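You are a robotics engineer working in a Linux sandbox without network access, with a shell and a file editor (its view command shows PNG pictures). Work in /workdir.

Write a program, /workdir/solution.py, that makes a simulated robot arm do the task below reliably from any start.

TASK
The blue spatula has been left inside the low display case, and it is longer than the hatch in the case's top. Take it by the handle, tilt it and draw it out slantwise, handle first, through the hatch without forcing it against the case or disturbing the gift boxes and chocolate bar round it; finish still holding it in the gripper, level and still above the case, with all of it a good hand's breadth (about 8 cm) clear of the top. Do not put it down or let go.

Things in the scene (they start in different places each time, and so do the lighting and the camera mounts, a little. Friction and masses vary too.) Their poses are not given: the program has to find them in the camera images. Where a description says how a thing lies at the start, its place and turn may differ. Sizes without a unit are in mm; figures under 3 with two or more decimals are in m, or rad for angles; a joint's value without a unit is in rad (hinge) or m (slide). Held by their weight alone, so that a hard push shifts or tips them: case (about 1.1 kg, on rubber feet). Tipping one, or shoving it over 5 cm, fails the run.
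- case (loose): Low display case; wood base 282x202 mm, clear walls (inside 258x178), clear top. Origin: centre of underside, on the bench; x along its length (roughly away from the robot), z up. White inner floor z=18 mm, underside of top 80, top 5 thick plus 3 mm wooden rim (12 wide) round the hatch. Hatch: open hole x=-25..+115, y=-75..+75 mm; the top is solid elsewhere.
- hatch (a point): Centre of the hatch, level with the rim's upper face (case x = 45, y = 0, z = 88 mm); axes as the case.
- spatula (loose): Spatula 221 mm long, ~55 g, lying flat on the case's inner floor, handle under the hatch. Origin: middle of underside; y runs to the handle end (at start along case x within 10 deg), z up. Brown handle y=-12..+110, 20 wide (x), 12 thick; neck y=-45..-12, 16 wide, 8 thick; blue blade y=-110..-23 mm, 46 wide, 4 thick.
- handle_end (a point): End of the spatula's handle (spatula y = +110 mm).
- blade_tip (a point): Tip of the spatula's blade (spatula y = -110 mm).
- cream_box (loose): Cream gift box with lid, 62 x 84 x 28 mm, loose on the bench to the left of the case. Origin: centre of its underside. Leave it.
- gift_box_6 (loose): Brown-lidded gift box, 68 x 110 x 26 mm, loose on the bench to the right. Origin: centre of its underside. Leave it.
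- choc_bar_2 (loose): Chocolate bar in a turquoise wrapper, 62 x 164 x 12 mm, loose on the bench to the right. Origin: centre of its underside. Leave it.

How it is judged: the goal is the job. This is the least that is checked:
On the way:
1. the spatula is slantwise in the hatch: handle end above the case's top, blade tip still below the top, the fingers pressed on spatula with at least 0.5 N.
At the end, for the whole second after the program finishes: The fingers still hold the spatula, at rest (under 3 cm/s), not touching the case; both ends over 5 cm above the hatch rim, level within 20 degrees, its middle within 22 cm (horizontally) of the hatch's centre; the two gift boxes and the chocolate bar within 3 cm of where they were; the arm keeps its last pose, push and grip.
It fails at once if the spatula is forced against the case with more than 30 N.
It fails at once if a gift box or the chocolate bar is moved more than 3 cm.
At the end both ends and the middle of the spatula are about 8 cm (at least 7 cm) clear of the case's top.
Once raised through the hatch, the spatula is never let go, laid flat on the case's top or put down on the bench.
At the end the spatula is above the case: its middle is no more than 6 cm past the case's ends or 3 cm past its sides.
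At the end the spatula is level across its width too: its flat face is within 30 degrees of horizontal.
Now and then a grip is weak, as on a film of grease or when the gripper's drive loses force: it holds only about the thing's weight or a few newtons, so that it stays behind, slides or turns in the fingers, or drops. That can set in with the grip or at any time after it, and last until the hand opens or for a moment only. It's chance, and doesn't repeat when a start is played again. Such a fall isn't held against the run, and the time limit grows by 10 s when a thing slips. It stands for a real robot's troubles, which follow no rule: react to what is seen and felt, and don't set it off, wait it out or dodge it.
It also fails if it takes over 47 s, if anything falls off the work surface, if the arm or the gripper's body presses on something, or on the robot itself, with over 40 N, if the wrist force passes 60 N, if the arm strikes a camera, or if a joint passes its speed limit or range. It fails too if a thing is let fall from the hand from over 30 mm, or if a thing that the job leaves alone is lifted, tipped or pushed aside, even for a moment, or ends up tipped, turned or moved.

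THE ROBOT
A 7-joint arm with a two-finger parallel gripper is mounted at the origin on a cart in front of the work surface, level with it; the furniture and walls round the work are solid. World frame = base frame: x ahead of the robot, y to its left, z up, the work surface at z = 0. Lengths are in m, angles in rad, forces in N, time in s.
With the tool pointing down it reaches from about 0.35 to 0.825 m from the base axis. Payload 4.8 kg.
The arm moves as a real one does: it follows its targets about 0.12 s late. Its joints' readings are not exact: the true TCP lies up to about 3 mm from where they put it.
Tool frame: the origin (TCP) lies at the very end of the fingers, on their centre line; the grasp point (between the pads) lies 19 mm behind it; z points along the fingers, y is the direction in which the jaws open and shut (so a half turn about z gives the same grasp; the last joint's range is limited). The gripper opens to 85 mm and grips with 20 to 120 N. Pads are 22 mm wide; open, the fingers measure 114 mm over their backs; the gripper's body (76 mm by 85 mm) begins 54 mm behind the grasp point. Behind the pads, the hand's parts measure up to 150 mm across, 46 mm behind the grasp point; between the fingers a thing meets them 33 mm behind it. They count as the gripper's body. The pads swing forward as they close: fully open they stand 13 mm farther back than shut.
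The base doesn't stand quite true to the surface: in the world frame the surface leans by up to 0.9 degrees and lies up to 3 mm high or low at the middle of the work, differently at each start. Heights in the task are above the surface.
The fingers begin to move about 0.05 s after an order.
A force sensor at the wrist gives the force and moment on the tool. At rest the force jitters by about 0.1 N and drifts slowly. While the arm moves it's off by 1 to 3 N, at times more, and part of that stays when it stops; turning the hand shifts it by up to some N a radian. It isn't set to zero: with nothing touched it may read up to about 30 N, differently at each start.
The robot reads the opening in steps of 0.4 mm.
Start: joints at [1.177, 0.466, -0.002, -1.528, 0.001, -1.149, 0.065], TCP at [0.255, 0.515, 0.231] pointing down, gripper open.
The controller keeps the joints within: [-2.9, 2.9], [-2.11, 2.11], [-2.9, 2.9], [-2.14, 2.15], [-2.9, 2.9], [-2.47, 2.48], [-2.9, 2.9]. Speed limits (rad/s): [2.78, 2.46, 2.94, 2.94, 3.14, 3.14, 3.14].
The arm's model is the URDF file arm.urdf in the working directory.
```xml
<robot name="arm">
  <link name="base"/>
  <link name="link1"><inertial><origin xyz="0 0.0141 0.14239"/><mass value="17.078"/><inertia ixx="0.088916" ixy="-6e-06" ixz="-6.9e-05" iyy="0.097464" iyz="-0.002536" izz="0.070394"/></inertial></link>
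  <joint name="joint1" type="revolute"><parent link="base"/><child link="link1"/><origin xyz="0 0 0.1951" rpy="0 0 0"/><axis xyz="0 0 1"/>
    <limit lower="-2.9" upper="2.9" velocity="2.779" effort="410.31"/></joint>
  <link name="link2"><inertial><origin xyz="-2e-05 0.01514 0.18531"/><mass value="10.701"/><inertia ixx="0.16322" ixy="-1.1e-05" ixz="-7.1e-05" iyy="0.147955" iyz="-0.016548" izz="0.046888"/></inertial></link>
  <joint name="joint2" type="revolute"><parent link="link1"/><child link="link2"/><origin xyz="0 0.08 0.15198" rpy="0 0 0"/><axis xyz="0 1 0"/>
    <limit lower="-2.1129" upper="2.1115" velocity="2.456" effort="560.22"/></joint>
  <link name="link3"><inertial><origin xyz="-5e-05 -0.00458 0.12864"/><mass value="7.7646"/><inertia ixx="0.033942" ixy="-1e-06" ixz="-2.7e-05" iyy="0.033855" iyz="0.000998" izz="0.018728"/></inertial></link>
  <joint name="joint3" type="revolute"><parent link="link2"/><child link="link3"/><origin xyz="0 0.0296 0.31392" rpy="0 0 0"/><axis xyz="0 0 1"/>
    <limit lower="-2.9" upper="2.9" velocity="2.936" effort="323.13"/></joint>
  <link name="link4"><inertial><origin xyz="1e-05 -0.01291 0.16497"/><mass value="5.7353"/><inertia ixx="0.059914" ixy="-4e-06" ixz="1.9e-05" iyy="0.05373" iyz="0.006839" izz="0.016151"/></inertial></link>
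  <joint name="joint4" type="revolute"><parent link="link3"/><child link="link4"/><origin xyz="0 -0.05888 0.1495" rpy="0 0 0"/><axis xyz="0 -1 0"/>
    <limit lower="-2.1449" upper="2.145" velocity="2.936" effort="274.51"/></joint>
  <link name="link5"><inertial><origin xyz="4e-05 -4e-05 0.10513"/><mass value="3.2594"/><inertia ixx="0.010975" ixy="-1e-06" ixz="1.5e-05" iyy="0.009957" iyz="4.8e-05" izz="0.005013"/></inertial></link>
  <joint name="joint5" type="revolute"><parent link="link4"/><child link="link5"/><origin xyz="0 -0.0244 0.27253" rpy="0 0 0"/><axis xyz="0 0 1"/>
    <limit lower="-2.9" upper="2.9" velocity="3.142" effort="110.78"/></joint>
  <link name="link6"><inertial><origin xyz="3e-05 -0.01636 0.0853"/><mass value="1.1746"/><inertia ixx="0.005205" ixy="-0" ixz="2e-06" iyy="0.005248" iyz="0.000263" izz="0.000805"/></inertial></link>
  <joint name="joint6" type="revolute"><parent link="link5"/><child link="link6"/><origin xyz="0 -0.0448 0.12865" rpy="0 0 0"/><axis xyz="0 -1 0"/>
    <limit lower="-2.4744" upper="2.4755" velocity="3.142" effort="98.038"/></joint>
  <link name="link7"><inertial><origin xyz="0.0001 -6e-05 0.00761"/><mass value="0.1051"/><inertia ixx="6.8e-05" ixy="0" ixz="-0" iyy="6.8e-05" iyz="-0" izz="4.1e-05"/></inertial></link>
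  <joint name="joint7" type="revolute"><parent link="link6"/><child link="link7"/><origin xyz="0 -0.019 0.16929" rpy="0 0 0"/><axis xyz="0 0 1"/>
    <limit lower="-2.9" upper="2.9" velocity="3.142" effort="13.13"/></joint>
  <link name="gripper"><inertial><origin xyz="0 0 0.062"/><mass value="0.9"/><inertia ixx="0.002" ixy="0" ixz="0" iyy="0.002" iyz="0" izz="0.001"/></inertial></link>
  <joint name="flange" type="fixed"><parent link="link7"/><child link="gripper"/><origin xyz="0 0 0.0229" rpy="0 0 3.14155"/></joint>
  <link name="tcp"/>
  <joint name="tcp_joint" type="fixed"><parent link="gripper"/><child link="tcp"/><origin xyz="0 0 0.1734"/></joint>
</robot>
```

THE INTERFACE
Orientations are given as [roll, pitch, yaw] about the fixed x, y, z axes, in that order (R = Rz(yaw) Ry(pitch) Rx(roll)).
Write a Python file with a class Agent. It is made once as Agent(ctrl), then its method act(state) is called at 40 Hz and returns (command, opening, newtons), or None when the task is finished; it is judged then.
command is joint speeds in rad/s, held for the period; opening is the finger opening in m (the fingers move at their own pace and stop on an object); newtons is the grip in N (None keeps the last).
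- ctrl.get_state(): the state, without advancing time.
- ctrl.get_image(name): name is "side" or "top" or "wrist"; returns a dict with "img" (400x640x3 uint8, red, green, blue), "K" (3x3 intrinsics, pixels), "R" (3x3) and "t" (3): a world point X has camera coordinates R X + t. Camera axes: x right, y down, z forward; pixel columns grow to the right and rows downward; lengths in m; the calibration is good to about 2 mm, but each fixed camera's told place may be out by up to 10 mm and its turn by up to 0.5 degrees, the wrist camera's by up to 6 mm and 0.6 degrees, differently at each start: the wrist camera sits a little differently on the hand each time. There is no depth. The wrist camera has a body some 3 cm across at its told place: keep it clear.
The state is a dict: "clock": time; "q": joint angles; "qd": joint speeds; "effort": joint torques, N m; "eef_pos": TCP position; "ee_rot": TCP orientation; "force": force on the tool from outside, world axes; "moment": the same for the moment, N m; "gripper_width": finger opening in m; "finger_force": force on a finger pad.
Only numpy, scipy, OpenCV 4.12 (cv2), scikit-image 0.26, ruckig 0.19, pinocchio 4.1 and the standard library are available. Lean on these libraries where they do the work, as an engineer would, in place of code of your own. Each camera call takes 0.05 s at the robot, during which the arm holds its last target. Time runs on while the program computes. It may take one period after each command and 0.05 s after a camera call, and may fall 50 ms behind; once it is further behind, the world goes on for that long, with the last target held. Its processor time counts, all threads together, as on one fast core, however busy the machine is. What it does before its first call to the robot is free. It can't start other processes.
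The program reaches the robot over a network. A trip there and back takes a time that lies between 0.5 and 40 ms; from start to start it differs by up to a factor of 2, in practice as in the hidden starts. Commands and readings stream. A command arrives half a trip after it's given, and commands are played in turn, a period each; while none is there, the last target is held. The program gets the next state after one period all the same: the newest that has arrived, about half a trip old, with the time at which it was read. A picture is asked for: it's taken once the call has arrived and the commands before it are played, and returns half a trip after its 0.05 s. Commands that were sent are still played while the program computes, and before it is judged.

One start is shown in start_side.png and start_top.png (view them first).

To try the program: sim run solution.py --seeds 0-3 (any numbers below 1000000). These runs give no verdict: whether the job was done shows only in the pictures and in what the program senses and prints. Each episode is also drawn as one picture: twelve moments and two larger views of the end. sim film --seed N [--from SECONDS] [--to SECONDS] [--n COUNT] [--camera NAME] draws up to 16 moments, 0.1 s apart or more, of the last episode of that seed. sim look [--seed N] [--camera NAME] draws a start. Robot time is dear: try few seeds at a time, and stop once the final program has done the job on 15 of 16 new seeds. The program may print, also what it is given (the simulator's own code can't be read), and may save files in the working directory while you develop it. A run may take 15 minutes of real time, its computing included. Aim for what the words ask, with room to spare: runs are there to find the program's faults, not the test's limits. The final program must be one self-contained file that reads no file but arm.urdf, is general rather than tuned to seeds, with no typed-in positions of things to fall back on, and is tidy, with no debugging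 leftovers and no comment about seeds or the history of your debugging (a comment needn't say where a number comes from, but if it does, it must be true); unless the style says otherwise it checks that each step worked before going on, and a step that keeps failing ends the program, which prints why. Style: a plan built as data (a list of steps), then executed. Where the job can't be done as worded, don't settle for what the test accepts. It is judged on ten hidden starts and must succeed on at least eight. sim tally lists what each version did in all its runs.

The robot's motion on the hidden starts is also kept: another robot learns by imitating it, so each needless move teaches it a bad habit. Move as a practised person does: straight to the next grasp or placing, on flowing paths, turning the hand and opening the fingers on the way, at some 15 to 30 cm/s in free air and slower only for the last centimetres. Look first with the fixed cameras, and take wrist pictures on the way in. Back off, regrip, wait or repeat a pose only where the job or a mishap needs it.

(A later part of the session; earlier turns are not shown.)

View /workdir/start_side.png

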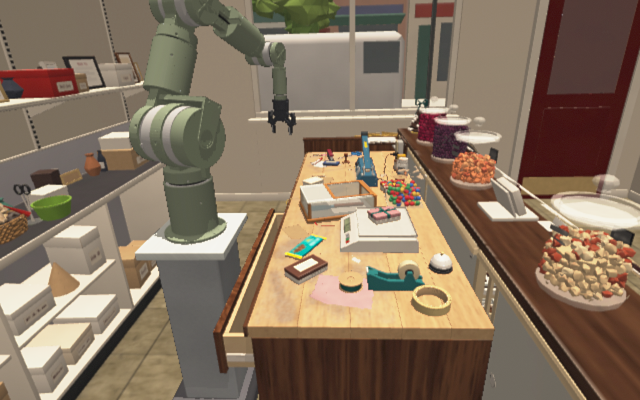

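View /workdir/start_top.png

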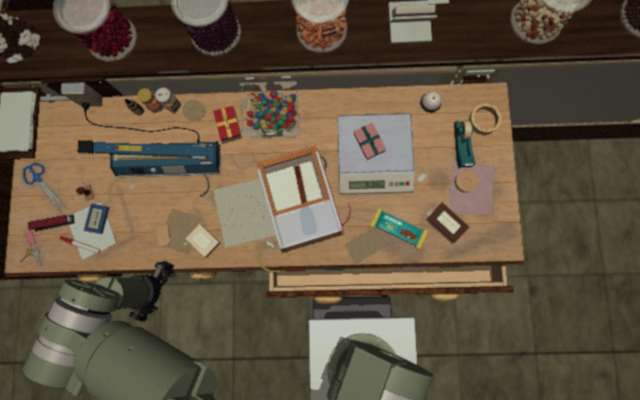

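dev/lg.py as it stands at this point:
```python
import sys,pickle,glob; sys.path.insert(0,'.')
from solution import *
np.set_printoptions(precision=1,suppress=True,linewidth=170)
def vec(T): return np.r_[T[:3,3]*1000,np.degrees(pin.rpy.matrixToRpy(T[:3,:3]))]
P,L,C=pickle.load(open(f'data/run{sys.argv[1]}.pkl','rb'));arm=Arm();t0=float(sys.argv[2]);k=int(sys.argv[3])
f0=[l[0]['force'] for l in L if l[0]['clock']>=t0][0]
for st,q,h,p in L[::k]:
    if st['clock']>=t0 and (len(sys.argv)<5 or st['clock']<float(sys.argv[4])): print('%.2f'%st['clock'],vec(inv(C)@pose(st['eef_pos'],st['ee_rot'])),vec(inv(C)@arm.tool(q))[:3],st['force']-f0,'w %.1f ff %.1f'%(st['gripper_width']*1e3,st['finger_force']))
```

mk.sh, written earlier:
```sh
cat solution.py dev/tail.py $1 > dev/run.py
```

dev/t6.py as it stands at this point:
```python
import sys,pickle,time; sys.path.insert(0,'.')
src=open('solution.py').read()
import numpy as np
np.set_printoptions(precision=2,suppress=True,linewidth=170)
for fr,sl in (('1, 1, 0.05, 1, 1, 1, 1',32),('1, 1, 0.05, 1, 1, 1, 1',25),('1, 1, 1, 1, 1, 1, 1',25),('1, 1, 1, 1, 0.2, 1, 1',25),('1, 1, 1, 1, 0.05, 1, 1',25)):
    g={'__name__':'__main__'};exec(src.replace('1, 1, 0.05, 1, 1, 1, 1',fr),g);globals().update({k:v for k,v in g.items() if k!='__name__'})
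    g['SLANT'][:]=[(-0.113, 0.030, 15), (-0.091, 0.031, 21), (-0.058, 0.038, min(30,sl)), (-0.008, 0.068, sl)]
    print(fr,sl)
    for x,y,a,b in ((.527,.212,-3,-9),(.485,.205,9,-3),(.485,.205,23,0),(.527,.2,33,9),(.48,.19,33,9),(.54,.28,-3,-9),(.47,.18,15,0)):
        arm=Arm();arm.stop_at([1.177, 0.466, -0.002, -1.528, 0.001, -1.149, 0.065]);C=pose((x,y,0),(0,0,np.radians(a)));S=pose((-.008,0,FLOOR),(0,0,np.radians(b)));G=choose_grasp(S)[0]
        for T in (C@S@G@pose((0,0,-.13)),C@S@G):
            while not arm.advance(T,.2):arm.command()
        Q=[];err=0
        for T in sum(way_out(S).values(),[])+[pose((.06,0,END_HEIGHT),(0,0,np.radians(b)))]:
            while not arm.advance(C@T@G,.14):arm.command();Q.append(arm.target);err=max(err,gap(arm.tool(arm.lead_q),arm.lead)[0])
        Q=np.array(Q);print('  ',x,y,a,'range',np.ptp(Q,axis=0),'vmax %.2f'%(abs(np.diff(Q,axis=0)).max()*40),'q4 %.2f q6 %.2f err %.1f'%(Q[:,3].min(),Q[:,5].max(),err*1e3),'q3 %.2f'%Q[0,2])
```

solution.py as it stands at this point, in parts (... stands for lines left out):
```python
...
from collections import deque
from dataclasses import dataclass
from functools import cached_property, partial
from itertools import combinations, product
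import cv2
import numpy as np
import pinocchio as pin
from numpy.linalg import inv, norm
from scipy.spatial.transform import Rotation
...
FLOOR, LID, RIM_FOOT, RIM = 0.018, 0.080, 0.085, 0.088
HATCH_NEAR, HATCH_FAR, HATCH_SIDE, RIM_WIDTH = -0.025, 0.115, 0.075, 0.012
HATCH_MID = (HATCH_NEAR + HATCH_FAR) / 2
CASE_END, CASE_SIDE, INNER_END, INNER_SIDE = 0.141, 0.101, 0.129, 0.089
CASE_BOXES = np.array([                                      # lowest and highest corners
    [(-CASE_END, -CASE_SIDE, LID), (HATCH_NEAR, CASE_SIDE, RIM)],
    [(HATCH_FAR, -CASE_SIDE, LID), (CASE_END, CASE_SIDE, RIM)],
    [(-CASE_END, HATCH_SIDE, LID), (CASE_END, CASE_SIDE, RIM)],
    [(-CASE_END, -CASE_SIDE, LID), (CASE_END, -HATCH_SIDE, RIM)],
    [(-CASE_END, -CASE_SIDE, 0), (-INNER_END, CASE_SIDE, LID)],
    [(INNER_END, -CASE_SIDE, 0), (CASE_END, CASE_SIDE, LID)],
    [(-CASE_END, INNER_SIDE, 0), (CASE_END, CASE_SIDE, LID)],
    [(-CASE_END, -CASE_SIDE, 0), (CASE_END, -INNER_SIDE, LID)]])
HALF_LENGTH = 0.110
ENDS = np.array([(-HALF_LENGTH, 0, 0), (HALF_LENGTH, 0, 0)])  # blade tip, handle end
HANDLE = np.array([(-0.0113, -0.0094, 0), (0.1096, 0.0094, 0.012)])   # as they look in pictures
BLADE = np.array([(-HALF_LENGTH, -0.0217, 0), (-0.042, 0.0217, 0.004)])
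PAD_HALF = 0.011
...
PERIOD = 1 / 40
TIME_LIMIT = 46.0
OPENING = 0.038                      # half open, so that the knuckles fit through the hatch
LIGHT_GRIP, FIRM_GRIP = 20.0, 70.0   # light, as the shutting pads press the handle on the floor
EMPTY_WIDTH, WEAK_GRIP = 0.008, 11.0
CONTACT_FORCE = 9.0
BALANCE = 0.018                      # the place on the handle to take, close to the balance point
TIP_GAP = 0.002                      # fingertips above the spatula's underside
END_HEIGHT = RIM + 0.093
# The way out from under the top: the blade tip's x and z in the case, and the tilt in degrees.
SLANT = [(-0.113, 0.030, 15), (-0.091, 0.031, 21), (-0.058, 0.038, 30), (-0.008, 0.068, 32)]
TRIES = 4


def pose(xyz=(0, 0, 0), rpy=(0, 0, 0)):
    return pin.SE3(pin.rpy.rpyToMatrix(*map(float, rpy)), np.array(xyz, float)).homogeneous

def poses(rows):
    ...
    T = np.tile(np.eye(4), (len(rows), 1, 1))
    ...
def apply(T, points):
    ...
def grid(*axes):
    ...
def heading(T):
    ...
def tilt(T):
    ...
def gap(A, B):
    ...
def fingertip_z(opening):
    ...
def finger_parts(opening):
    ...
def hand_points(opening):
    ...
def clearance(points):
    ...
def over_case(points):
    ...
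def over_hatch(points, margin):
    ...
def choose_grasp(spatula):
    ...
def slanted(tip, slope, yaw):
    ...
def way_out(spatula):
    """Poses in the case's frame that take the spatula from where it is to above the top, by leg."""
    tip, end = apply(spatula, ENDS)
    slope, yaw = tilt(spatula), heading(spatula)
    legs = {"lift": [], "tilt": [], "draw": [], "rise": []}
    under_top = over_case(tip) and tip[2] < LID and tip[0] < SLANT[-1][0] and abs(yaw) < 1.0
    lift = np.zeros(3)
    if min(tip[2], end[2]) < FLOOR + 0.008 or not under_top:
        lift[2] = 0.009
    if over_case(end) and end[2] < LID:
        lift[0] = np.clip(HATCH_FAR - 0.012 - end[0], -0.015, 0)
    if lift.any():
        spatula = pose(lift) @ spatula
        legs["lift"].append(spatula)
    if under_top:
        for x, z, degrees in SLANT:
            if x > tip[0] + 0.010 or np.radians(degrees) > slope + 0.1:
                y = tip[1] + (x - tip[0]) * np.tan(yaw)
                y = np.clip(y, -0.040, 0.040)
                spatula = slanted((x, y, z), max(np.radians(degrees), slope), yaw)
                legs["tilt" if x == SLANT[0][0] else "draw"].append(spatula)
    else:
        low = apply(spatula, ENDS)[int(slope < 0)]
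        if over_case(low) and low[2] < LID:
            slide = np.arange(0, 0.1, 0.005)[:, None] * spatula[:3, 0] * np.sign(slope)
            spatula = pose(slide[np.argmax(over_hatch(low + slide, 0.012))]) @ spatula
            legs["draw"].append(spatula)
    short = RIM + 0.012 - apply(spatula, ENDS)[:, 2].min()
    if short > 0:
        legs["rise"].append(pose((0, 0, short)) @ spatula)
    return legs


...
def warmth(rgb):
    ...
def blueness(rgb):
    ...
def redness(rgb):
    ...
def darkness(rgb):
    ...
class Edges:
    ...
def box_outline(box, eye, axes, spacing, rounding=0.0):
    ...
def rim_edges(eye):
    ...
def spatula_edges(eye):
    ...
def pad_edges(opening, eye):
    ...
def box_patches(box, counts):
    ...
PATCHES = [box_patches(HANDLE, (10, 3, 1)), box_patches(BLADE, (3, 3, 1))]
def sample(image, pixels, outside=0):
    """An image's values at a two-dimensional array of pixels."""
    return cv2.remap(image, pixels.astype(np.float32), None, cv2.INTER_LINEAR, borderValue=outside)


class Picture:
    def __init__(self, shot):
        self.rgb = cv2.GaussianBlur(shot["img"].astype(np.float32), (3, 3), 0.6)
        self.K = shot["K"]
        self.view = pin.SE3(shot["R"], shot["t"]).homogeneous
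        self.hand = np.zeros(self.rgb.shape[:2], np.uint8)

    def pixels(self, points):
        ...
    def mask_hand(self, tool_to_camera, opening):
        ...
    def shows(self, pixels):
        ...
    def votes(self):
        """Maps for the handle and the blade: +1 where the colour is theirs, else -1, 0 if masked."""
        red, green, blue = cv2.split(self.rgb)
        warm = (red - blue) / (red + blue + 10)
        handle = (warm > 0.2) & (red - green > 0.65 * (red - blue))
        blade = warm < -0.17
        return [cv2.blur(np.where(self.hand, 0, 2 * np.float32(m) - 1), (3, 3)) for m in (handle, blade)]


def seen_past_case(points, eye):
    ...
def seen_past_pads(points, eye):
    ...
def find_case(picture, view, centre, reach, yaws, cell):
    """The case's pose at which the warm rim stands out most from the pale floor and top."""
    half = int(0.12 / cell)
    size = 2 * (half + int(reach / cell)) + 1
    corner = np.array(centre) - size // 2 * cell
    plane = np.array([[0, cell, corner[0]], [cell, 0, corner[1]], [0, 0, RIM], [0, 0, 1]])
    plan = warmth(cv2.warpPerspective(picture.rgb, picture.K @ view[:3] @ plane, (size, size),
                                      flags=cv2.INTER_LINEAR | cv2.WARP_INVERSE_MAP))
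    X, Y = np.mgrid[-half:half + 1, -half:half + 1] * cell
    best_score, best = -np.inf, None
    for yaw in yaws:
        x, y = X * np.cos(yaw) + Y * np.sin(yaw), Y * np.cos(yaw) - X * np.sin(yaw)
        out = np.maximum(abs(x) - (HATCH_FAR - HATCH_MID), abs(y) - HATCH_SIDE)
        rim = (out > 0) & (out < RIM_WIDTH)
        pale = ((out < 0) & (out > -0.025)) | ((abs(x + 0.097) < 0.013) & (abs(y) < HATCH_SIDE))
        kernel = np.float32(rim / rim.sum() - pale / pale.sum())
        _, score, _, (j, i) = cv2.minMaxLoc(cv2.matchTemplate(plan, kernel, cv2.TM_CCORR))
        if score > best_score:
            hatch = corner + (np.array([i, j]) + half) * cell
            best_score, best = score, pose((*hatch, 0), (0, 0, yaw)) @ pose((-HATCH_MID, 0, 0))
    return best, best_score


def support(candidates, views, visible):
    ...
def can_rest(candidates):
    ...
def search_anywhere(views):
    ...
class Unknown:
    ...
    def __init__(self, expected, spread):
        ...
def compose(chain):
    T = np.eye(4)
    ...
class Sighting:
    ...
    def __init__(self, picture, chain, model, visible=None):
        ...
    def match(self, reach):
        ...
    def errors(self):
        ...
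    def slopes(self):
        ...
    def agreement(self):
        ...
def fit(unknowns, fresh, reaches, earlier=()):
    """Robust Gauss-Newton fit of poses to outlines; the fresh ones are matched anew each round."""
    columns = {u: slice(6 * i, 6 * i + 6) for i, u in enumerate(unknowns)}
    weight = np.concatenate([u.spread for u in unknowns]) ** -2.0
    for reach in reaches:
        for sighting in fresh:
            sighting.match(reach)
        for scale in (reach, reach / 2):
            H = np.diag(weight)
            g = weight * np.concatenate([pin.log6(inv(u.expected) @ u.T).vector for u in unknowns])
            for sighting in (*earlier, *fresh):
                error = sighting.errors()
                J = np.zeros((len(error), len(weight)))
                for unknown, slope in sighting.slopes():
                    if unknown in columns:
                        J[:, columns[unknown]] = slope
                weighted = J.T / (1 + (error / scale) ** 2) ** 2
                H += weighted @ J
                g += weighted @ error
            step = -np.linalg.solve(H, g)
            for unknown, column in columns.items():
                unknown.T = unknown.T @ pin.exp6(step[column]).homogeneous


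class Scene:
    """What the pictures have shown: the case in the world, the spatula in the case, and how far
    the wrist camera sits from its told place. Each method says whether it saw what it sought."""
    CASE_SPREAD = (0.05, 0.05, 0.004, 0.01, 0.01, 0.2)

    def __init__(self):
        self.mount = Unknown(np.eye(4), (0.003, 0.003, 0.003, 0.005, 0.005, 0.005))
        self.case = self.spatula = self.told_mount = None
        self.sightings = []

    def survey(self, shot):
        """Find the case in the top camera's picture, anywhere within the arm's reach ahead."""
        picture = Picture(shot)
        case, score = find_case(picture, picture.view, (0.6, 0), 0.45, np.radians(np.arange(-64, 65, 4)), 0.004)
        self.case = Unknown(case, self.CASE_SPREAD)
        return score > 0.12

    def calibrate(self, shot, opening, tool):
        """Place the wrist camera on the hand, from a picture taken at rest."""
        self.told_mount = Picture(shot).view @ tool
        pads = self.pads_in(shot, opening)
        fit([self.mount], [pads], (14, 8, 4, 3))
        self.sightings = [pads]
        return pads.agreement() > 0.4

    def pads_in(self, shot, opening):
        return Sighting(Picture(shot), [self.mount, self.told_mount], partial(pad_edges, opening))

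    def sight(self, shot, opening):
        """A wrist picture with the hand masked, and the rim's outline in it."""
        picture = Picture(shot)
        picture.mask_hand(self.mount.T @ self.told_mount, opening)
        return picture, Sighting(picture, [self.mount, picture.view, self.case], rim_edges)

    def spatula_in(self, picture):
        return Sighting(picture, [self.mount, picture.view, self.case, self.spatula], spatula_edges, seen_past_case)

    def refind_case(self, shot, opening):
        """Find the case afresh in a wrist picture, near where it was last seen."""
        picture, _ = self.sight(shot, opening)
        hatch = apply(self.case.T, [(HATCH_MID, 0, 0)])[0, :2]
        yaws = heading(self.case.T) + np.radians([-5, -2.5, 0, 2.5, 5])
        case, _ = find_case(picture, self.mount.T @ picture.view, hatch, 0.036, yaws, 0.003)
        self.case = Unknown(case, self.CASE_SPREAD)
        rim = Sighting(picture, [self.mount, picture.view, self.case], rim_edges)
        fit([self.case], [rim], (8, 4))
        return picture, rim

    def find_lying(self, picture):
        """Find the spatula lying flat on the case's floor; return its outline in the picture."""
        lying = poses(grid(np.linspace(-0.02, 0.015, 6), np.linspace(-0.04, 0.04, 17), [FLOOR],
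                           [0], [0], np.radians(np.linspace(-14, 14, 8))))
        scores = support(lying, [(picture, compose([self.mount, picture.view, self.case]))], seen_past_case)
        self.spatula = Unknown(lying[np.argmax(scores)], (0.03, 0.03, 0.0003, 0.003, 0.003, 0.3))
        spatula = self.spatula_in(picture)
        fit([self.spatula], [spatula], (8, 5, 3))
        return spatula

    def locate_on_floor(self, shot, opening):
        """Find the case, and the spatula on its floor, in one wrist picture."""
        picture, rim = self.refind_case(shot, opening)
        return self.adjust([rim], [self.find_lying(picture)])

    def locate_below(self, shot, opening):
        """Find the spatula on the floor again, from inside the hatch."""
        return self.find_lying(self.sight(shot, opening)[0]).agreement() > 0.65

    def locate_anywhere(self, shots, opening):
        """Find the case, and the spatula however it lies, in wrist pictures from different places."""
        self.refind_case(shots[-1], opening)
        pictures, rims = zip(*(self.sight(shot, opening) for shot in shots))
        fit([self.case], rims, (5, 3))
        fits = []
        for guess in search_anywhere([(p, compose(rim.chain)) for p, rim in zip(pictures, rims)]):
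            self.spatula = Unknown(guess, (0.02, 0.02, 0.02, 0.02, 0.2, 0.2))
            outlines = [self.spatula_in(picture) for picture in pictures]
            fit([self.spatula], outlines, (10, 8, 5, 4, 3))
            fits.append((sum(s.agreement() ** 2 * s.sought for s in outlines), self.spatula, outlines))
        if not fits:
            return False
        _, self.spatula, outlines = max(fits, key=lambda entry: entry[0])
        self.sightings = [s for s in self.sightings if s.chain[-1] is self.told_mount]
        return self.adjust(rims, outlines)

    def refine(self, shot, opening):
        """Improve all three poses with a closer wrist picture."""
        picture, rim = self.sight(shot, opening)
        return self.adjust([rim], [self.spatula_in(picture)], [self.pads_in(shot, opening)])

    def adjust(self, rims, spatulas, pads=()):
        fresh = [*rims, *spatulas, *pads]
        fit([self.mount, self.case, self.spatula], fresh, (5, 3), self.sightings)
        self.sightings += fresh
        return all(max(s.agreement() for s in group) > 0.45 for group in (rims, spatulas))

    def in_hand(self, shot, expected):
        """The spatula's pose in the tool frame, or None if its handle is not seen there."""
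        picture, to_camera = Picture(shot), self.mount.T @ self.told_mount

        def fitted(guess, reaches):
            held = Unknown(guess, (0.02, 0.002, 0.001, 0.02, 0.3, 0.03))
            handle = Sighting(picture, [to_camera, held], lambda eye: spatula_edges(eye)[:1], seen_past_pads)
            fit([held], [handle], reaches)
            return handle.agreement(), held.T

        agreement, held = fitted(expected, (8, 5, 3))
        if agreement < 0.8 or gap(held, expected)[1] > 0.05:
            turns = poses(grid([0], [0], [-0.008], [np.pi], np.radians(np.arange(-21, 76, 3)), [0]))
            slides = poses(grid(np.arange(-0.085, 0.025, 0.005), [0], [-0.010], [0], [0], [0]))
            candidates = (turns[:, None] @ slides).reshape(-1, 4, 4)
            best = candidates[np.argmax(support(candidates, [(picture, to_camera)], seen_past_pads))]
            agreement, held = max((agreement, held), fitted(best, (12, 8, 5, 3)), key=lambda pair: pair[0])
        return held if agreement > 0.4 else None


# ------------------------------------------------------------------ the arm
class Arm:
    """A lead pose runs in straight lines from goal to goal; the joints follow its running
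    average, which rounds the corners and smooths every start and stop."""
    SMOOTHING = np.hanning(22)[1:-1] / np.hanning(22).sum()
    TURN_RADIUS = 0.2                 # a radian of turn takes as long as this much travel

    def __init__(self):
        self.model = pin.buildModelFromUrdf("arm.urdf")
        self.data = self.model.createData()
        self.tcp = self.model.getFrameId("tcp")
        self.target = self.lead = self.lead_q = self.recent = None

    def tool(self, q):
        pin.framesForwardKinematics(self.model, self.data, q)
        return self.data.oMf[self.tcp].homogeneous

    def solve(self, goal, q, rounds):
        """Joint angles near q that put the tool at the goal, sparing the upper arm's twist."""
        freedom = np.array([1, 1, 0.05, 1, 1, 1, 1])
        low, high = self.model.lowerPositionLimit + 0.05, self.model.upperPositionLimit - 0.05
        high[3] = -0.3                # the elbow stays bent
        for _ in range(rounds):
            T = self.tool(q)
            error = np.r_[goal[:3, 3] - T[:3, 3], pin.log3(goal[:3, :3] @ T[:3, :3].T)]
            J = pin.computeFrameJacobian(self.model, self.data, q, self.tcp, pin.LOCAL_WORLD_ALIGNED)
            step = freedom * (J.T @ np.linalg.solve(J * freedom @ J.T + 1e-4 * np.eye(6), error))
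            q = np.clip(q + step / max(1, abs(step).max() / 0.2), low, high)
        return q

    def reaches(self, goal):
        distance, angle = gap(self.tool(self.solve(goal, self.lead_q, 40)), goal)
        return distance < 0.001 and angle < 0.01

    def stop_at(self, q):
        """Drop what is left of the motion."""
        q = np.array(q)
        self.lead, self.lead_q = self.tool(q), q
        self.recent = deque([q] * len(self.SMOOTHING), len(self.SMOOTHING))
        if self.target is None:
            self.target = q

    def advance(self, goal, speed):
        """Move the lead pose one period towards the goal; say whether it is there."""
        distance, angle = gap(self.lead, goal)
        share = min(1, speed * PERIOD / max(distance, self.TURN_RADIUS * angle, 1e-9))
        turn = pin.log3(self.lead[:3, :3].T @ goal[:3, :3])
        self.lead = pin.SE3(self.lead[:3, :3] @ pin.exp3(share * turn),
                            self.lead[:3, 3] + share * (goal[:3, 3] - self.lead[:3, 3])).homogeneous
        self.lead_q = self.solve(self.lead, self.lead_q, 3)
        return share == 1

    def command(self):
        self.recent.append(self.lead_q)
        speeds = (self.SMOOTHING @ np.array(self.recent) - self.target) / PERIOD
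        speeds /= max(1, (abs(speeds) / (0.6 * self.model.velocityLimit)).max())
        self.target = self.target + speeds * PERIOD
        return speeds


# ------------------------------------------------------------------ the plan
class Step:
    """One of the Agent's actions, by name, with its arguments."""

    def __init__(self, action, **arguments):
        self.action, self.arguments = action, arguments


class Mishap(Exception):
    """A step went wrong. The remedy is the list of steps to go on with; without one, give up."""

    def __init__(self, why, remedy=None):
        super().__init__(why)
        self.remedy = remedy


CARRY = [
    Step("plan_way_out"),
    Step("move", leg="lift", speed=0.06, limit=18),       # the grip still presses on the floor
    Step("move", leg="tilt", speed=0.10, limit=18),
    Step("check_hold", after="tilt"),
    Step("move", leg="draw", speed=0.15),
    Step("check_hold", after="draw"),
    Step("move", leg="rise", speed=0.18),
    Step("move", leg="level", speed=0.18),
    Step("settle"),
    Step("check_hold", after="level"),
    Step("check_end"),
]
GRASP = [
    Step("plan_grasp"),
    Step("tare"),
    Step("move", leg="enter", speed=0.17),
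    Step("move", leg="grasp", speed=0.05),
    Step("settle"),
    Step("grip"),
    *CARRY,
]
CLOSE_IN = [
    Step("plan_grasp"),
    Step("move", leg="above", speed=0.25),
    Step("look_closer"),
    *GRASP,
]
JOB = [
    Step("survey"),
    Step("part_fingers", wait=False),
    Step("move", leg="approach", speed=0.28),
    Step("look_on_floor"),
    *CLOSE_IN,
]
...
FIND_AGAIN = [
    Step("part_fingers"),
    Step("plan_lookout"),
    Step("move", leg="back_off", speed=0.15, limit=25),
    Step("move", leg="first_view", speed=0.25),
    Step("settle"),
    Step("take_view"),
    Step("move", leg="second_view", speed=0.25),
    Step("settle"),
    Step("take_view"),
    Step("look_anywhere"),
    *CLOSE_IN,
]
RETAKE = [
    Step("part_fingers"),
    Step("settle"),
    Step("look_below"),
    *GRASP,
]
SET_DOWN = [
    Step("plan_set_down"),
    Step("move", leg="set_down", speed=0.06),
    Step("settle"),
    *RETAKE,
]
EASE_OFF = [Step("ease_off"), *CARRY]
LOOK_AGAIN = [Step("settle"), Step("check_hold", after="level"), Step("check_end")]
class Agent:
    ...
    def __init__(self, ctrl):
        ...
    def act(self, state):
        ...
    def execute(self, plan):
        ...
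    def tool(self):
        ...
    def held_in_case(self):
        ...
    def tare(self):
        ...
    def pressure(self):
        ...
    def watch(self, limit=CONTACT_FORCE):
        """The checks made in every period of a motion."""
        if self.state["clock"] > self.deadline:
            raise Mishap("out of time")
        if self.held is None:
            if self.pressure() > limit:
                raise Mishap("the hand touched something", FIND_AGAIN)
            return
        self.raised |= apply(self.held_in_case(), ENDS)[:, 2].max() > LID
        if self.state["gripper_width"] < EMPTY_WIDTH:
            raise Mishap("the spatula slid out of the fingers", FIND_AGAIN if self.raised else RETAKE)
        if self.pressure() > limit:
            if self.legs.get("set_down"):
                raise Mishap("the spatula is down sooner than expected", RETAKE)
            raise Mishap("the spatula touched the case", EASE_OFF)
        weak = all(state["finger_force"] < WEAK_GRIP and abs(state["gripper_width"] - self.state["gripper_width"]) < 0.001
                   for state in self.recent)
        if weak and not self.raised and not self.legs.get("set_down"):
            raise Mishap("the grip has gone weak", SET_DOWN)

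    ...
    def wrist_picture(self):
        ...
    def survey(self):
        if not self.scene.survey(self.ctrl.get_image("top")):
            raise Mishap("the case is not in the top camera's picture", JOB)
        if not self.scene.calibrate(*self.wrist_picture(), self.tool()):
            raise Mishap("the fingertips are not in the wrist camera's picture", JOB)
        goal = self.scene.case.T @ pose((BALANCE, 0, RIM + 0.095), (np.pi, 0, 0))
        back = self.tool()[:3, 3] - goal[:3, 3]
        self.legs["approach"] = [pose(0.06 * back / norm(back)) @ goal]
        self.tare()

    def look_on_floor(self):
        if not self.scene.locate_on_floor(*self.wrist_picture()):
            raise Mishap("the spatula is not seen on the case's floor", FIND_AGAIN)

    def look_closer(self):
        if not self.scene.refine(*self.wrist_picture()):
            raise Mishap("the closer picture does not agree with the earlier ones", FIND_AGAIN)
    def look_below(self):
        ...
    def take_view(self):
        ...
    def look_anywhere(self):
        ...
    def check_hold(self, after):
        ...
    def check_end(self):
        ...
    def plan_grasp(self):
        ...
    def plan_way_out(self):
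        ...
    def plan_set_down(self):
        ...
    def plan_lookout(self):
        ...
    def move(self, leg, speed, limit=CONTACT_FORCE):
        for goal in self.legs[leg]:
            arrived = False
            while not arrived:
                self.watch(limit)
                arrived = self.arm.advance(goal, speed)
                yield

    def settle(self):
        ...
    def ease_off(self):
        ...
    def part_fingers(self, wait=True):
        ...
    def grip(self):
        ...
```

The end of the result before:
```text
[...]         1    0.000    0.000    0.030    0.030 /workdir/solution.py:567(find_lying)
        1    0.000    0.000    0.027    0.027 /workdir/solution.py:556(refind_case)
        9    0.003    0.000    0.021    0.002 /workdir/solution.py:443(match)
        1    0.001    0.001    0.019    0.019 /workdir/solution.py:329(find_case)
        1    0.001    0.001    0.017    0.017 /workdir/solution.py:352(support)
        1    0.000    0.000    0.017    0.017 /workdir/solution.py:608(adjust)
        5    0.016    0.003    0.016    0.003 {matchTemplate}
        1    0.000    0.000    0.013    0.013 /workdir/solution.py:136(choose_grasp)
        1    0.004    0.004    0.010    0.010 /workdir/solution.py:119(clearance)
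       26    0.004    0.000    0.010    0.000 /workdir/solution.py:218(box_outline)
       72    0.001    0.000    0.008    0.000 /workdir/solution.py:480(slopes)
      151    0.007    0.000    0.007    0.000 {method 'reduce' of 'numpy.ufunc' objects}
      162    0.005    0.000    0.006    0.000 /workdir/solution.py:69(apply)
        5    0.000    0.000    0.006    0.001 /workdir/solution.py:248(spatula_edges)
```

```bash
cd /workdir; python3 - <<'E'
s=open('solution.py').read()
def rep(a,b):
    global s
    assert s.count(a)==1,(s.count(a),a)
    s=s.replace(a,b)
rep("SLANT = [(-0.113, 0.030, 15), (-0.091, 0.031, 21), (-0.058, 0.038, 30), (-0.008, 0.068, 32)]",
    "SLANT = [(-0.113, 0.032, 14), (-0.100, 0.032, 18), (-0.062, 0.040, 24), (-0.010, 0.068, 25)]")
rep('''legs["tilt" if x == SLANT[0][0] else "draw"]''','''legs["tilt" if degrees < 20 else "draw"]''')
rep("lift[2] = 0.009","lift[2] = 0.011")
rep('''        """Joint angles near q that put the tool at the goal, sparing the upper arm's twist."""
        freedom = np.array([1, 1, 0.05, 1, 1, 1, 1])
        low, high = self.model.lowerPositionLimit + 0.05, self.model.upperPositionLimit - 0.05
''','''        """Joint angles near q that put the tool at the goal, sparing joints near their limits."""
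        low, high = self.model.lowerPositionLimit + 0.04, self.model.upperPositionLimit - 0.04
''')
rep('''            T = self.tool(q)
            error''','''            freedom = np.clip(np.minimum(q - low, high - q) / 0.25, 0.02, 1)
            T = self.tool(q)
            error''')
rep('''cv2.GaussianBlur(shot["img"].astype(np.float32), (3, 3), 0.6)''','''cv2.GaussianBlur(shot["img"], (3, 3), 0.6)''')
rep("return cv2.remap(image, pixels.astype(np.float32), None, cv2.INTER_LINEAR, borderValue=outside)","return np.float32(cv2.remap(image, np.float32(pixels), None, cv2.INTER_LINEAR, borderValue=outside))")
rep("red, green, blue = cv2.split(self.rgb)","red, green, blue = map(np.float32, cv2.split(self.rgb))")
rep('''    plan = warmth(cv2.warpPerspective(picture.rgb, picture.K @ view[:3] @ plane, (size, size),
                                      flags=cv2.INTER_LINEAR | cv2.WARP_INVERSE_MAP))
''','''    plan = cv2.warpPerspective(picture.rgb, picture.K @ view[:3] @ plane, (size, size),
                               flags=cv2.INTER_LINEAR | cv2.WARP_INVERSE_MAP)
    plan = warmth(np.float32(plan))
''')
rep("np.linspace(-0.02, 0.015, 6)","np.linspace(-0.016, 0.011, 4)")
rep('''        return picture, rim

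''','''        self.last_rim = rim
        return rim.agreement() > 0.45

''')
rep("self.case = self.spatula = self.told_mount = None","self.case = self.spatula = self.told_mount = self.last_rim = None")
rep('''    def locate_on_floor(self, shot, opening):
        """Find the case, and the spatula on its floor, in one wrist picture."""
        picture, rim = self.refind_case(shot, opening)
        return self.adjust([rim], [self.find_lying(picture)])
''','''    def locate_on_floor(self):
        """Find the spatula on the floor in the picture in which the case was last found."""
        spatula = self.find_lying(self.last_rim.picture)
        self.sightings += [self.last_rim, spatula]
        return spatula.agreement() > 0.45
''')
rep('''    def look_on_floor(self):
        if not self.scene.locate_on_floor(*self.wrist_picture()):''','''    def look_at_case(self):
        if not self.scene.refind_case(*self.wrist_picture()):
            raise Mishap("the hatch is not seen in the wrist picture", FIND_AGAIN)

    def find_on_floor(self):
        if not self.scene.locate_on_floor():''')
rep('''    Step("look_on_floor"),
''','''    Step("look_at_case"),
    Step("move", leg="arrive", speed=0.28),
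    Step("find_on_floor"),
''')
rep('''        self.legs["approach"] = [pose(0.06 * back / norm(back)) @ goal]
''','''        for name, distance in (("approach", 0.065), ("arrive", 0.035)):
            self.legs[name] = [pose(distance * back / norm(back)) @ goal]
''')
rep('''    Step("check_hold", after="draw"),
''','')
rep("[:, 2].max() > LID\n","[:, 2].max() > RIM_FOOT\n")
rep('''                arrived = self.arm.advance(goal, speed)
''','''                arrived = self.arm.advance(goal, speed)
                if gap(self.arm.tool(self.arm.lead_q), self.arm.lead)[0] > 0.005:
                    raise Mishap("the path is out of the arm's reach")
''')
open('solution.py','w').write(s)
s=open('dev/t6.py').read()
a=s.index("for fr,sl in");b=s.index("\n",a)
s=s[:a]+"for fr,sl in ((0,0),):"+s[b:]
s=s.replace("src.replace('1, 1, 0.05, 1, 1, 1, 1',fr)","src").replace("    g['SLANT']","    #").replace("(.47,.18,15,0)","(.47,.18,15,0),(.47,.18,33,9),(.46,.17,20,0),(.45,.16,20,0)")
open('dev/t6.py','w').write(s)
E
OMP_NUM_THREADS=1 python3 dev/t6.py; python3 dev/t4.py | head -6
cat > dev/soft.py <<'E'
WEAK_GRIP=2
class Agent(Agent):
    def fault(s,r):
        if r[1]==0 and not s.raised: return r[0],.0188,r[2]
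        return r
E
sh dev/mk.sh dev/soft.py;  sim run dev/run.py --seeds 6 | tee /tmp/o; python3 dev/lg.py $(grep -o 'tag [0-9]*' /tmp/o | cut -d' ' -f2) 3.2 2
```

```text
0 0
   0.527 0.212 -3 range [0.32 0.1  0.27 0.34 0.1  0.51 0.16] vmax 1.06 q4 -1.78 q6 -0.39 err 0.0 q3 -0.30
   0.485 0.205 9 range [0.23 0.14 0.19 0.37 0.08 0.56 0.06] vmax 1.15 q4 -1.94 q6 -0.26 err 0.0 q3 -0.27
   0.485 0.205 23 range [0.06 0.2  0.06 0.39 0.14 0.57 0.14] vmax 1.15 q4 -1.98 q6 -0.25 err 0.0 q3 -0.22
   0.527 0.2 33 range [0.19 0.24 0.17 0.38 0.25 0.51 0.31] vmax 1.03 q4 -1.91 q6 -0.36 err 0.0 q3 -0.14
   0.48 0.19 33 range [0.22 0.25 0.2  0.37 0.29 0.5  0.36] vmax 1.02 q4 -2.03 q6 -0.31 err 0.0 q3 -0.17
   0.54 0.28 -3 range [0.32 0.09 0.29 0.33 0.11 0.49 0.18] vmax 1.02 q4 -1.65 q6 -0.47 err 0.0 q3 -0.27
   0.47 0.18 15 range [0.12 0.18 0.12 0.38 0.13 0.57 0.09] vmax 1.16 q4 -2.02 q6 -0.22 err 0.0 q3 -0.25
   0.47 0.18 33 range [0.24 0.26 0.21 0.36 0.32 0.5  0.39] vmax 1.00 q4 -2.06 q6 -0.30 err 0.0 q3 -0.18
   0.46 0.17 20 range [0.07 0.21 0.08 0.38 0.18 0.57 0.17] vmax 1.14 q4 -2.07 q6 -0.21 err 0.0 q3 -0.25
   0.45 0.16 20 range [0.07 0.22 0.07 0.37 0.22 0.56 0.21] vmax 1.14 q4 -2.09 q6 -0.20 err 0.0 q3 -0.26
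-0.014 -0.012 -10 gx 0.024 roll -6 room 8.4 [ 2.7  2.7 11.1 12.1 11.8  9.3 16.3] [ 4.7  9.6 18.3 28.7 34.2 38.  68.8]
-0.014 -0.012 0 gx 0.018 roll -2 room 8.5 [ 5.   5.  11.  13.  13.7 13.3 19.2] [ 9.2  8.3 16.8 26.8 35.3 37.5 66.8]
-0.014 -0.012 10 gx 0.024 roll 0 room 7.4 [ 2.7  2.7 11.1 12.1 11.8  9.3 16.3] [10.   9.4 18.  28.  33.5 36.  66.9]
-0.014 0.018 -10 gx 0.024 roll 4 room 8.0 [ 2.7  2.7 11.1 12.1 11.8  9.3 16.3] [ 6.2  9.5 18.2 28.7 34.8 37.4 68.2]
-0.014 0.018 0 gx 0.018 roll 6 room 7.1 [ 5.   5.  11.  13.  13.7 13.3 19.2] [ 4.5  8.4 17.4 27.7 36.7 38.8 68.1]
-0.014 0.018 10 gx 0.018 roll 6 room 3.9 [ 2.7  2.7 11.1 12.1 11.8  9.3 16.3] [ 2.2  3.7 12.4 22.8 28.6 38.  67.7]
seed 6: ran (8.03 s, 0.17 s of it while the program computed)
  peaks (forces smoothed over 0.04 s; joint_speed as a share of its limit): {'wrist_N': 8.09, 'joint_speed': 0.45}
  printed:
     1.70 locate_on_floor True M [1.8, 0.3, -5.5, -0.1, -0.0, -0.2] C [485.5, 203.8, 0.3, -1.0, 0.6, 9.0] S [-1.9, 4.1, 18.1, -0.0, -0.1, -2.9] [1.0, 0.84, 1.0] 0.759
     2.08 refine True M [1.7, -0.9, -5.2, -0.5, -0.0, -0.2] C [486.5, 206.5, 2.1, -0.1, 0.3, 9.0] S [-1.9, 3.4, 18.2, -0.0, -0.1, -3.1] [1.0, 0.85, 0.93, 1.0] 0.017
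     4.50 in_hand [-0.8, 0.0, 0.1, -0.1, -0.3, -0.0] ff 4 w 0.0188 0.007
     6.62 in_hand [0.0, -0.1, 0.1, -0.1, -0.4, 0.0] ff 21 w 0.0184 0.008
    6.6 s: done, the spatula is held level above the case
    tag 859388129 max pressure 8.5 grasp [18.0, 0.0, 2.0, 180.0, -0.0, 0.0]
seed 6 drawn, picture: /workdir/pics/film_26_6.png
1 run
3.23 [ 17.1   2.3  26.8 179.9  -0.1  -3.1] [16.1  2.5 21.1] [ 0.1 -0.5 -0.1] w 37.9 ff 0.0
3.27 [ 17.1   2.4  24.9 180.   -0.1  -3.1] [16.1  2.5 20.5] [-0.6 -1.1 -0.5] w 37.9 ff 0.0
3.33 [ 17.3   2.5  23.7 180.   -0.2  -3.1] [16.1  2.5 20.3] [-0.2 -0.5 -0.1] w 37.9 ff 0.0
3.38 [  17.5    2.7   23.  -180.    -0.2   -3.1] [16.1  2.5 20.2] [-0.5 -0.8 -0.3] w 37.9 ff 0.0
3.42 [  17.7    2.9   22.6 -179.9   -0.3   -3.1] [16.1  2.5 20.2] [-0.2 -0.6 -0.2] w 37.9 ff 0.0
3.48 [  17.7    3.    22.3 -179.9   -0.3   -3.1] [16.1  2.5 20.2] [-0.3 -0.7  0.1] w 37.5 ff 0.0
3.52 [  17.7    3.    22.2 -179.9   -0.3   -3.1] [16.1  2.5 20.2] [-0.2 -0.9 -0.5] w 31.0 ff 0.0
3.58 [  17.7    3.    22.2 -179.9   -0.3   -3.1] [16.1  2.5 20.2] [-0.2 -0.7 -0.2] w 23.4 ff 0.0
3.62 [  17.6    3.    22.1 -179.9   -0.3   -3.1] [16.1  2.5 20.2] [-0.6 -0.3  0.1] w 19.1 ff 0.3
3.67 [  17.6    3.    22.1 -179.9   -0.3   -3.1] [16.1  2.5 20.3] [-0.4 -0.6  2.7] w 18.8 ff 3.8
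3.73 [  17.6    3.    22.1 -179.9   -0.3   -3.1] [16.   2.5 20.4] [-0.4  0.3  8.2] w 18.8 ff 4.4
3.77 [  17.6    3.    21.9 -179.9   -0.3   -3.1] [15.9  2.5 20.8] [0.6 0.4 7.6] w 18.8 ff 4.3
3.83 [  17.5    2.9   21.8 -179.9   -0.2   -3.1] [15.7  2.5 21.5] [0.8 0.4 7.7] w 18.8 ff 4.4
3.88 [  17.4    2.9   21.7 -179.9   -0.2   -3.1] [15.3  2.5 22.8] [0.8 0.3 7.4] w 18.8 ff 4.4
3.92 [  17.4    2.9   21.7 -179.9   -0.2   -3.1] [14.8  2.5 24.7] [0.7 0.3 7.2] w 18.8 ff 4.4
3.98 [  17.4    2.9   21.7 -179.9   -0.2   -3.1] [14.2  2.5 27. ] [0.7 0.5 7.2] w 18.8 ff 4.4
4.03 [  17.4    2.9   21.7 -179.9   -0.2   -3.1] [13.6  2.5 29.8] [1.7 0.2 7.9] w 18.8 ff 4.4
4.08 [  16.7    2.7   21.6 -180.    -0.2   -3.1] [13.2  2.6 32.8] [ 1.3 -0.1  7.8] w 18.8 ff 4.4
4.12 [  15.3    2.3   21.7 -180.    -0.1   -3.1] [12.8  2.6 36.1] [-0.3 -0.9 -2. ] w 18.8 ff 3.6
4.17 [ 13.3   1.9  22.6 180.   -0.1  -3.1] [12.6  2.7 39.4] [-0.5 -0.1 -1.7] w 18.8 ff 3.7
4.22 [ 12.8   1.3  24.8 179.9  -0.6  -3.1] [12.4  2.7 43. ] [ 0.3 -0.7 -1. ] w 18.8 ff 3.7
4.28 [ 12.9   0.6  28.3 179.9  -1.5  -3.2] [12.3  2.7 46.6] [ 0.4  0.  -1.2] w 18.8 ff 3.7
4.33 [ 13.1   0.4  32.7 179.8  -2.6  -3.2] [12.2  2.7 50.3] [-0.3 -0.3 -0.3] w 18.8 ff 3.7
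4.38 [ 13.3   0.8  37.4 179.9  -3.9  -3.2] [12.1  2.7 54. ] [ 0.4  0.6 -0.9] w 18.8 ff 3.7
4.42 [ 13.5   1.4  42.2 179.9  -5.3  -3.1] [12.1  2.7 57.5] [-0.8  0.4 -0.6] w 18.8 ff 3.7
4.47 [ 13.5   1.9  46.9 180.   -6.7  -3.1] [12.5  2.7 61. ] [-0.1 -0.9 -1. ] w 18.8 ff 3.7
4.62 [  12.6    2.7   58.5 -180.   -10.5   -3.1] [13.4  2.6 64.3] [-0.1 -0.5 -0.3] w 18.8 ff 3.7
4.67 [  10.9    2.7   61.1 -180.   -11.2   -3. ] [15.1  2.5 67.5] [-1.3 -1.5  0.3] w 18.8 ff 3.7
4.72 [  11.4    3.2   63.  -179.9  -11.8   -3. ] [17.6  2.4 70.7] [-1.3 -0.7 -0.5] w 18.8 ff 3.7
4.77 [  14.4    3.9   64.8 -179.8  -12.8   -3. ] [21.2  2.1 73.9] [ 0.3 -1.1 -0.2] w 18.8 ff 3.7
4.82 [  16.9    3.9   66.7 -179.8  -13.9   -3.1] [25.6  1.9 77.3] [ 0.5  0.  -0.4] w 18.8 ff 3.7
4.87 [  18.4    3.    68.6 -179.9  -15.    -3.1] [30.8  1.6 80.8] [ 0.1 -0.7 -0.9] w 18.8 ff 3.7
4.92 [ 20.    2.1  71.  180.  -16.1  -3.1] [36.4  1.3 84.5] [-0.1 -0.6 -1.2] w 18.4 ff 15.3
4.97 [ 22.8   1.4  73.9 179.9 -17.3  -3.1] [42.3  1.  88.2] [-0.6 -1.  -0.7] w 18.4 ff 21.4
5.02 [ 26.8   1.2  77.4 179.9 -18.5  -3.1] [48.2  0.7 92. ] [-0.2 -0.1 -0.2] w 18.4 ff 21.4
5.07 [ 31.8   1.2  81.1 180.  -19.6  -3.1] [54.2  0.4 95.7] [-0.4 -1.  -0.5] w 18.4 ff 21.4
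5.12 [  37.3    1.2   84.9 -180.   -20.7   -3.1] [60.2  0.2 99.3] [ 1.5 -0.7 -0.7] w 18.4 ff 21.4
5.17 [  41.8    0.5   88.1 -179.9  -21.6   -3.3] [ 66.3  -0.1 102.9] [ 0.1 -0.3 -0.6] w 18.4 ff 21.4
5.22 [  45.2   -0.9   90.6 -179.9  -22.2   -3.4] [ 72.5  -0.4 106.6] [-1.4 -0.7 -1.4] w 18.4 ff 21.4
5.27 [  49.2   -2.    93.5 -179.9  -22.7   -3.6] [ 78.9  -0.7 110.4] [-1.4 -1.7 -2.2] w 18.4 ff 21.4
5.32 [  55.6   -1.3   97.7 -179.9  -23.3   -3.4] [ 85.1  -1.1 114.2] [-0.7 -1.5 -1.6] w 18.4 ff 21.4
5.37 [  64.9    0.9  103.5 -179.8  -24.1   -3.2] [ 91.   -1.4 118.4] [ 1.2 -1.  -1.6] w 18.4 ff 21.4
5.42 [  73.7    2.6  109.1 -179.7  -24.6   -3. ] [ 96.1  -1.7 123.2] [ 0.2 -0.9 -1.1] w 18.4 ff 21.4
5.47 [  81.5    3.1  114.1 -179.6  -24.8   -3.1] [100.2  -1.9 128.7] [ 0.9 -0.1  0.3] w 18.4 ff 21.4
5.52 [  88.7    2.5  118.9 -179.6  -25.    -3.1] [103.  -2. 135.] [ 0.6 -0.4  1. ] w 18.4 ff 21.4
5.57 [  94.6    1.6  123.  -179.7  -25.1   -3.1] [104.5  -2.  141.6] [ 1.1 -1.3  0.3] w 18.4 ff 21.4
5.62 [  98.9    0.3  126.7 -179.8  -25.    -3.1] [104.8  -1.9 147.8] [0.7 0.3 0.3] w 18.4 ff 21.4
5.67 [101.5  -1.2 130.1 180.  -24.8  -3. ] [104.1  -1.7 153.2] [ 0.2 -0.6  0.3] w 18.4 ff 21.4
5.72 [102.7  -2.5 133.8 179.8 -24.5  -3. ] [102.8  -1.4 157.6] [-0.  -0.5 -0.1] w 18.4 ff 21.4
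5.77 [102.7  -3.2 138.1 179.6 -24.   -3. ] [101.   -0.9 161. ] [-1.2 -0.8  0.1] w 18.4 ff 21.4
5.82 [101.6  -3.5 143.  179.6 -23.1  -3. ] [ 98.7  -0.5 164. ] [-1.4  0.1 -0.6] w 18.4 ff 21.4
5.87 [100.3  -4.8 148.7 179.5 -22.   -3.2] [ 96.2   0.  166.8] [-0.6 -0.2 -0.8] w 18.4 ff 21.4
5.92 [ 98.8  -5.5 154.3 179.6 -20.6  -3.4] [ 93.5   0.5 169.6] [-0.5 -1.1 -0.3] w 18.4 ff 21.4
5.97 [ 97.1  -5.  159.4 179.6 -18.7  -3.4] [ 90.7   1.  172.4] [-0.3 -0.3  0.1] w 18.4 ff 21.4
6.02 [ 95.4  -3.8 164.  179.7 -16.6  -3.5] [ 88.1   1.5 175.3] [-1.  -1.5 -0.6] w 18.4 ff 21.4
6.07 [ 93.9  -2.4 168.7 179.9 -14.4  -3.5] [ 85.6   1.9 178. ] [-1.  -0.6  0.1] w 18.4 ff 21.4
6.12 [  92.5   -1.3  173.6 -180.   -12.1   -3.5] [ 83.4   2.1 180.4] [-1.1 -1.1  0.1] w 18.4 ff 21.4
6.17 [  91.    -0.7  178.  -179.9   -9.8   -3.6] [ 81.7   2.3 182.4] [-0.4 -0.7 -0.6] w 18.4 ff 21.4
6.22 [  89.6   -0.4  181.6 -179.9   -7.6   -3.6] [ 80.5   2.4 183.7] [-0.9 -0.2  0.9] w 18.4 ff 21.4
6.27 [  88.4   -0.3  184.1 -179.9   -5.6   -3.6] [ 79.9   2.4 184.5] [-0.3 -0.5  0.8] w 18.4 ff 21.4
6.32 [  87.4   -0.4  185.6 -179.9   -3.9   -3.6] [ 79.6   2.5 184.8] [ 0.1 -0.1 -0.6] w 18.4 ff 21.4
6.37 [  86.6   -0.6  186.  -179.9   -2.6   -3.6] [ 79.5   2.5 184.9] [-0.2 -0.6 -0.6] w 18.4 ff 21.4
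6.42 [  85.8   -0.9  185.7 -180.    -1.6   -3.6] [ 79.5   2.5 184.9] [-0.1 -0.4 -0.5] w 18.4 ff 21.4
6.47 [ 84.8  -1.1 185.2 180.   -0.9  -3.6] [ 79.5   2.5 184.9] [ 0.1 -1.  -1.1] w 18.4 ff 21.4
6.52 [ 83.5  -1.1 184.7 179.9  -0.5  -3.6] [ 79.5   2.5 184.9] [-0.3 -0.6 -1.4] w 18.4 ff 21.4
6.57 [ 82.   -0.7 184.5 179.9  -0.3  -3.5] [ 79.5   2.5 184.9] [-0.5 -0.7 -0.7] w 18.4 ff 21.4
6.62 [ 81.2  -0.3 184.4 179.9  -0.1  -3.5] [ 79.5   2.5 184.9] [-0.2 -0.9 -1.2] w 18.4 ff 21.4
```

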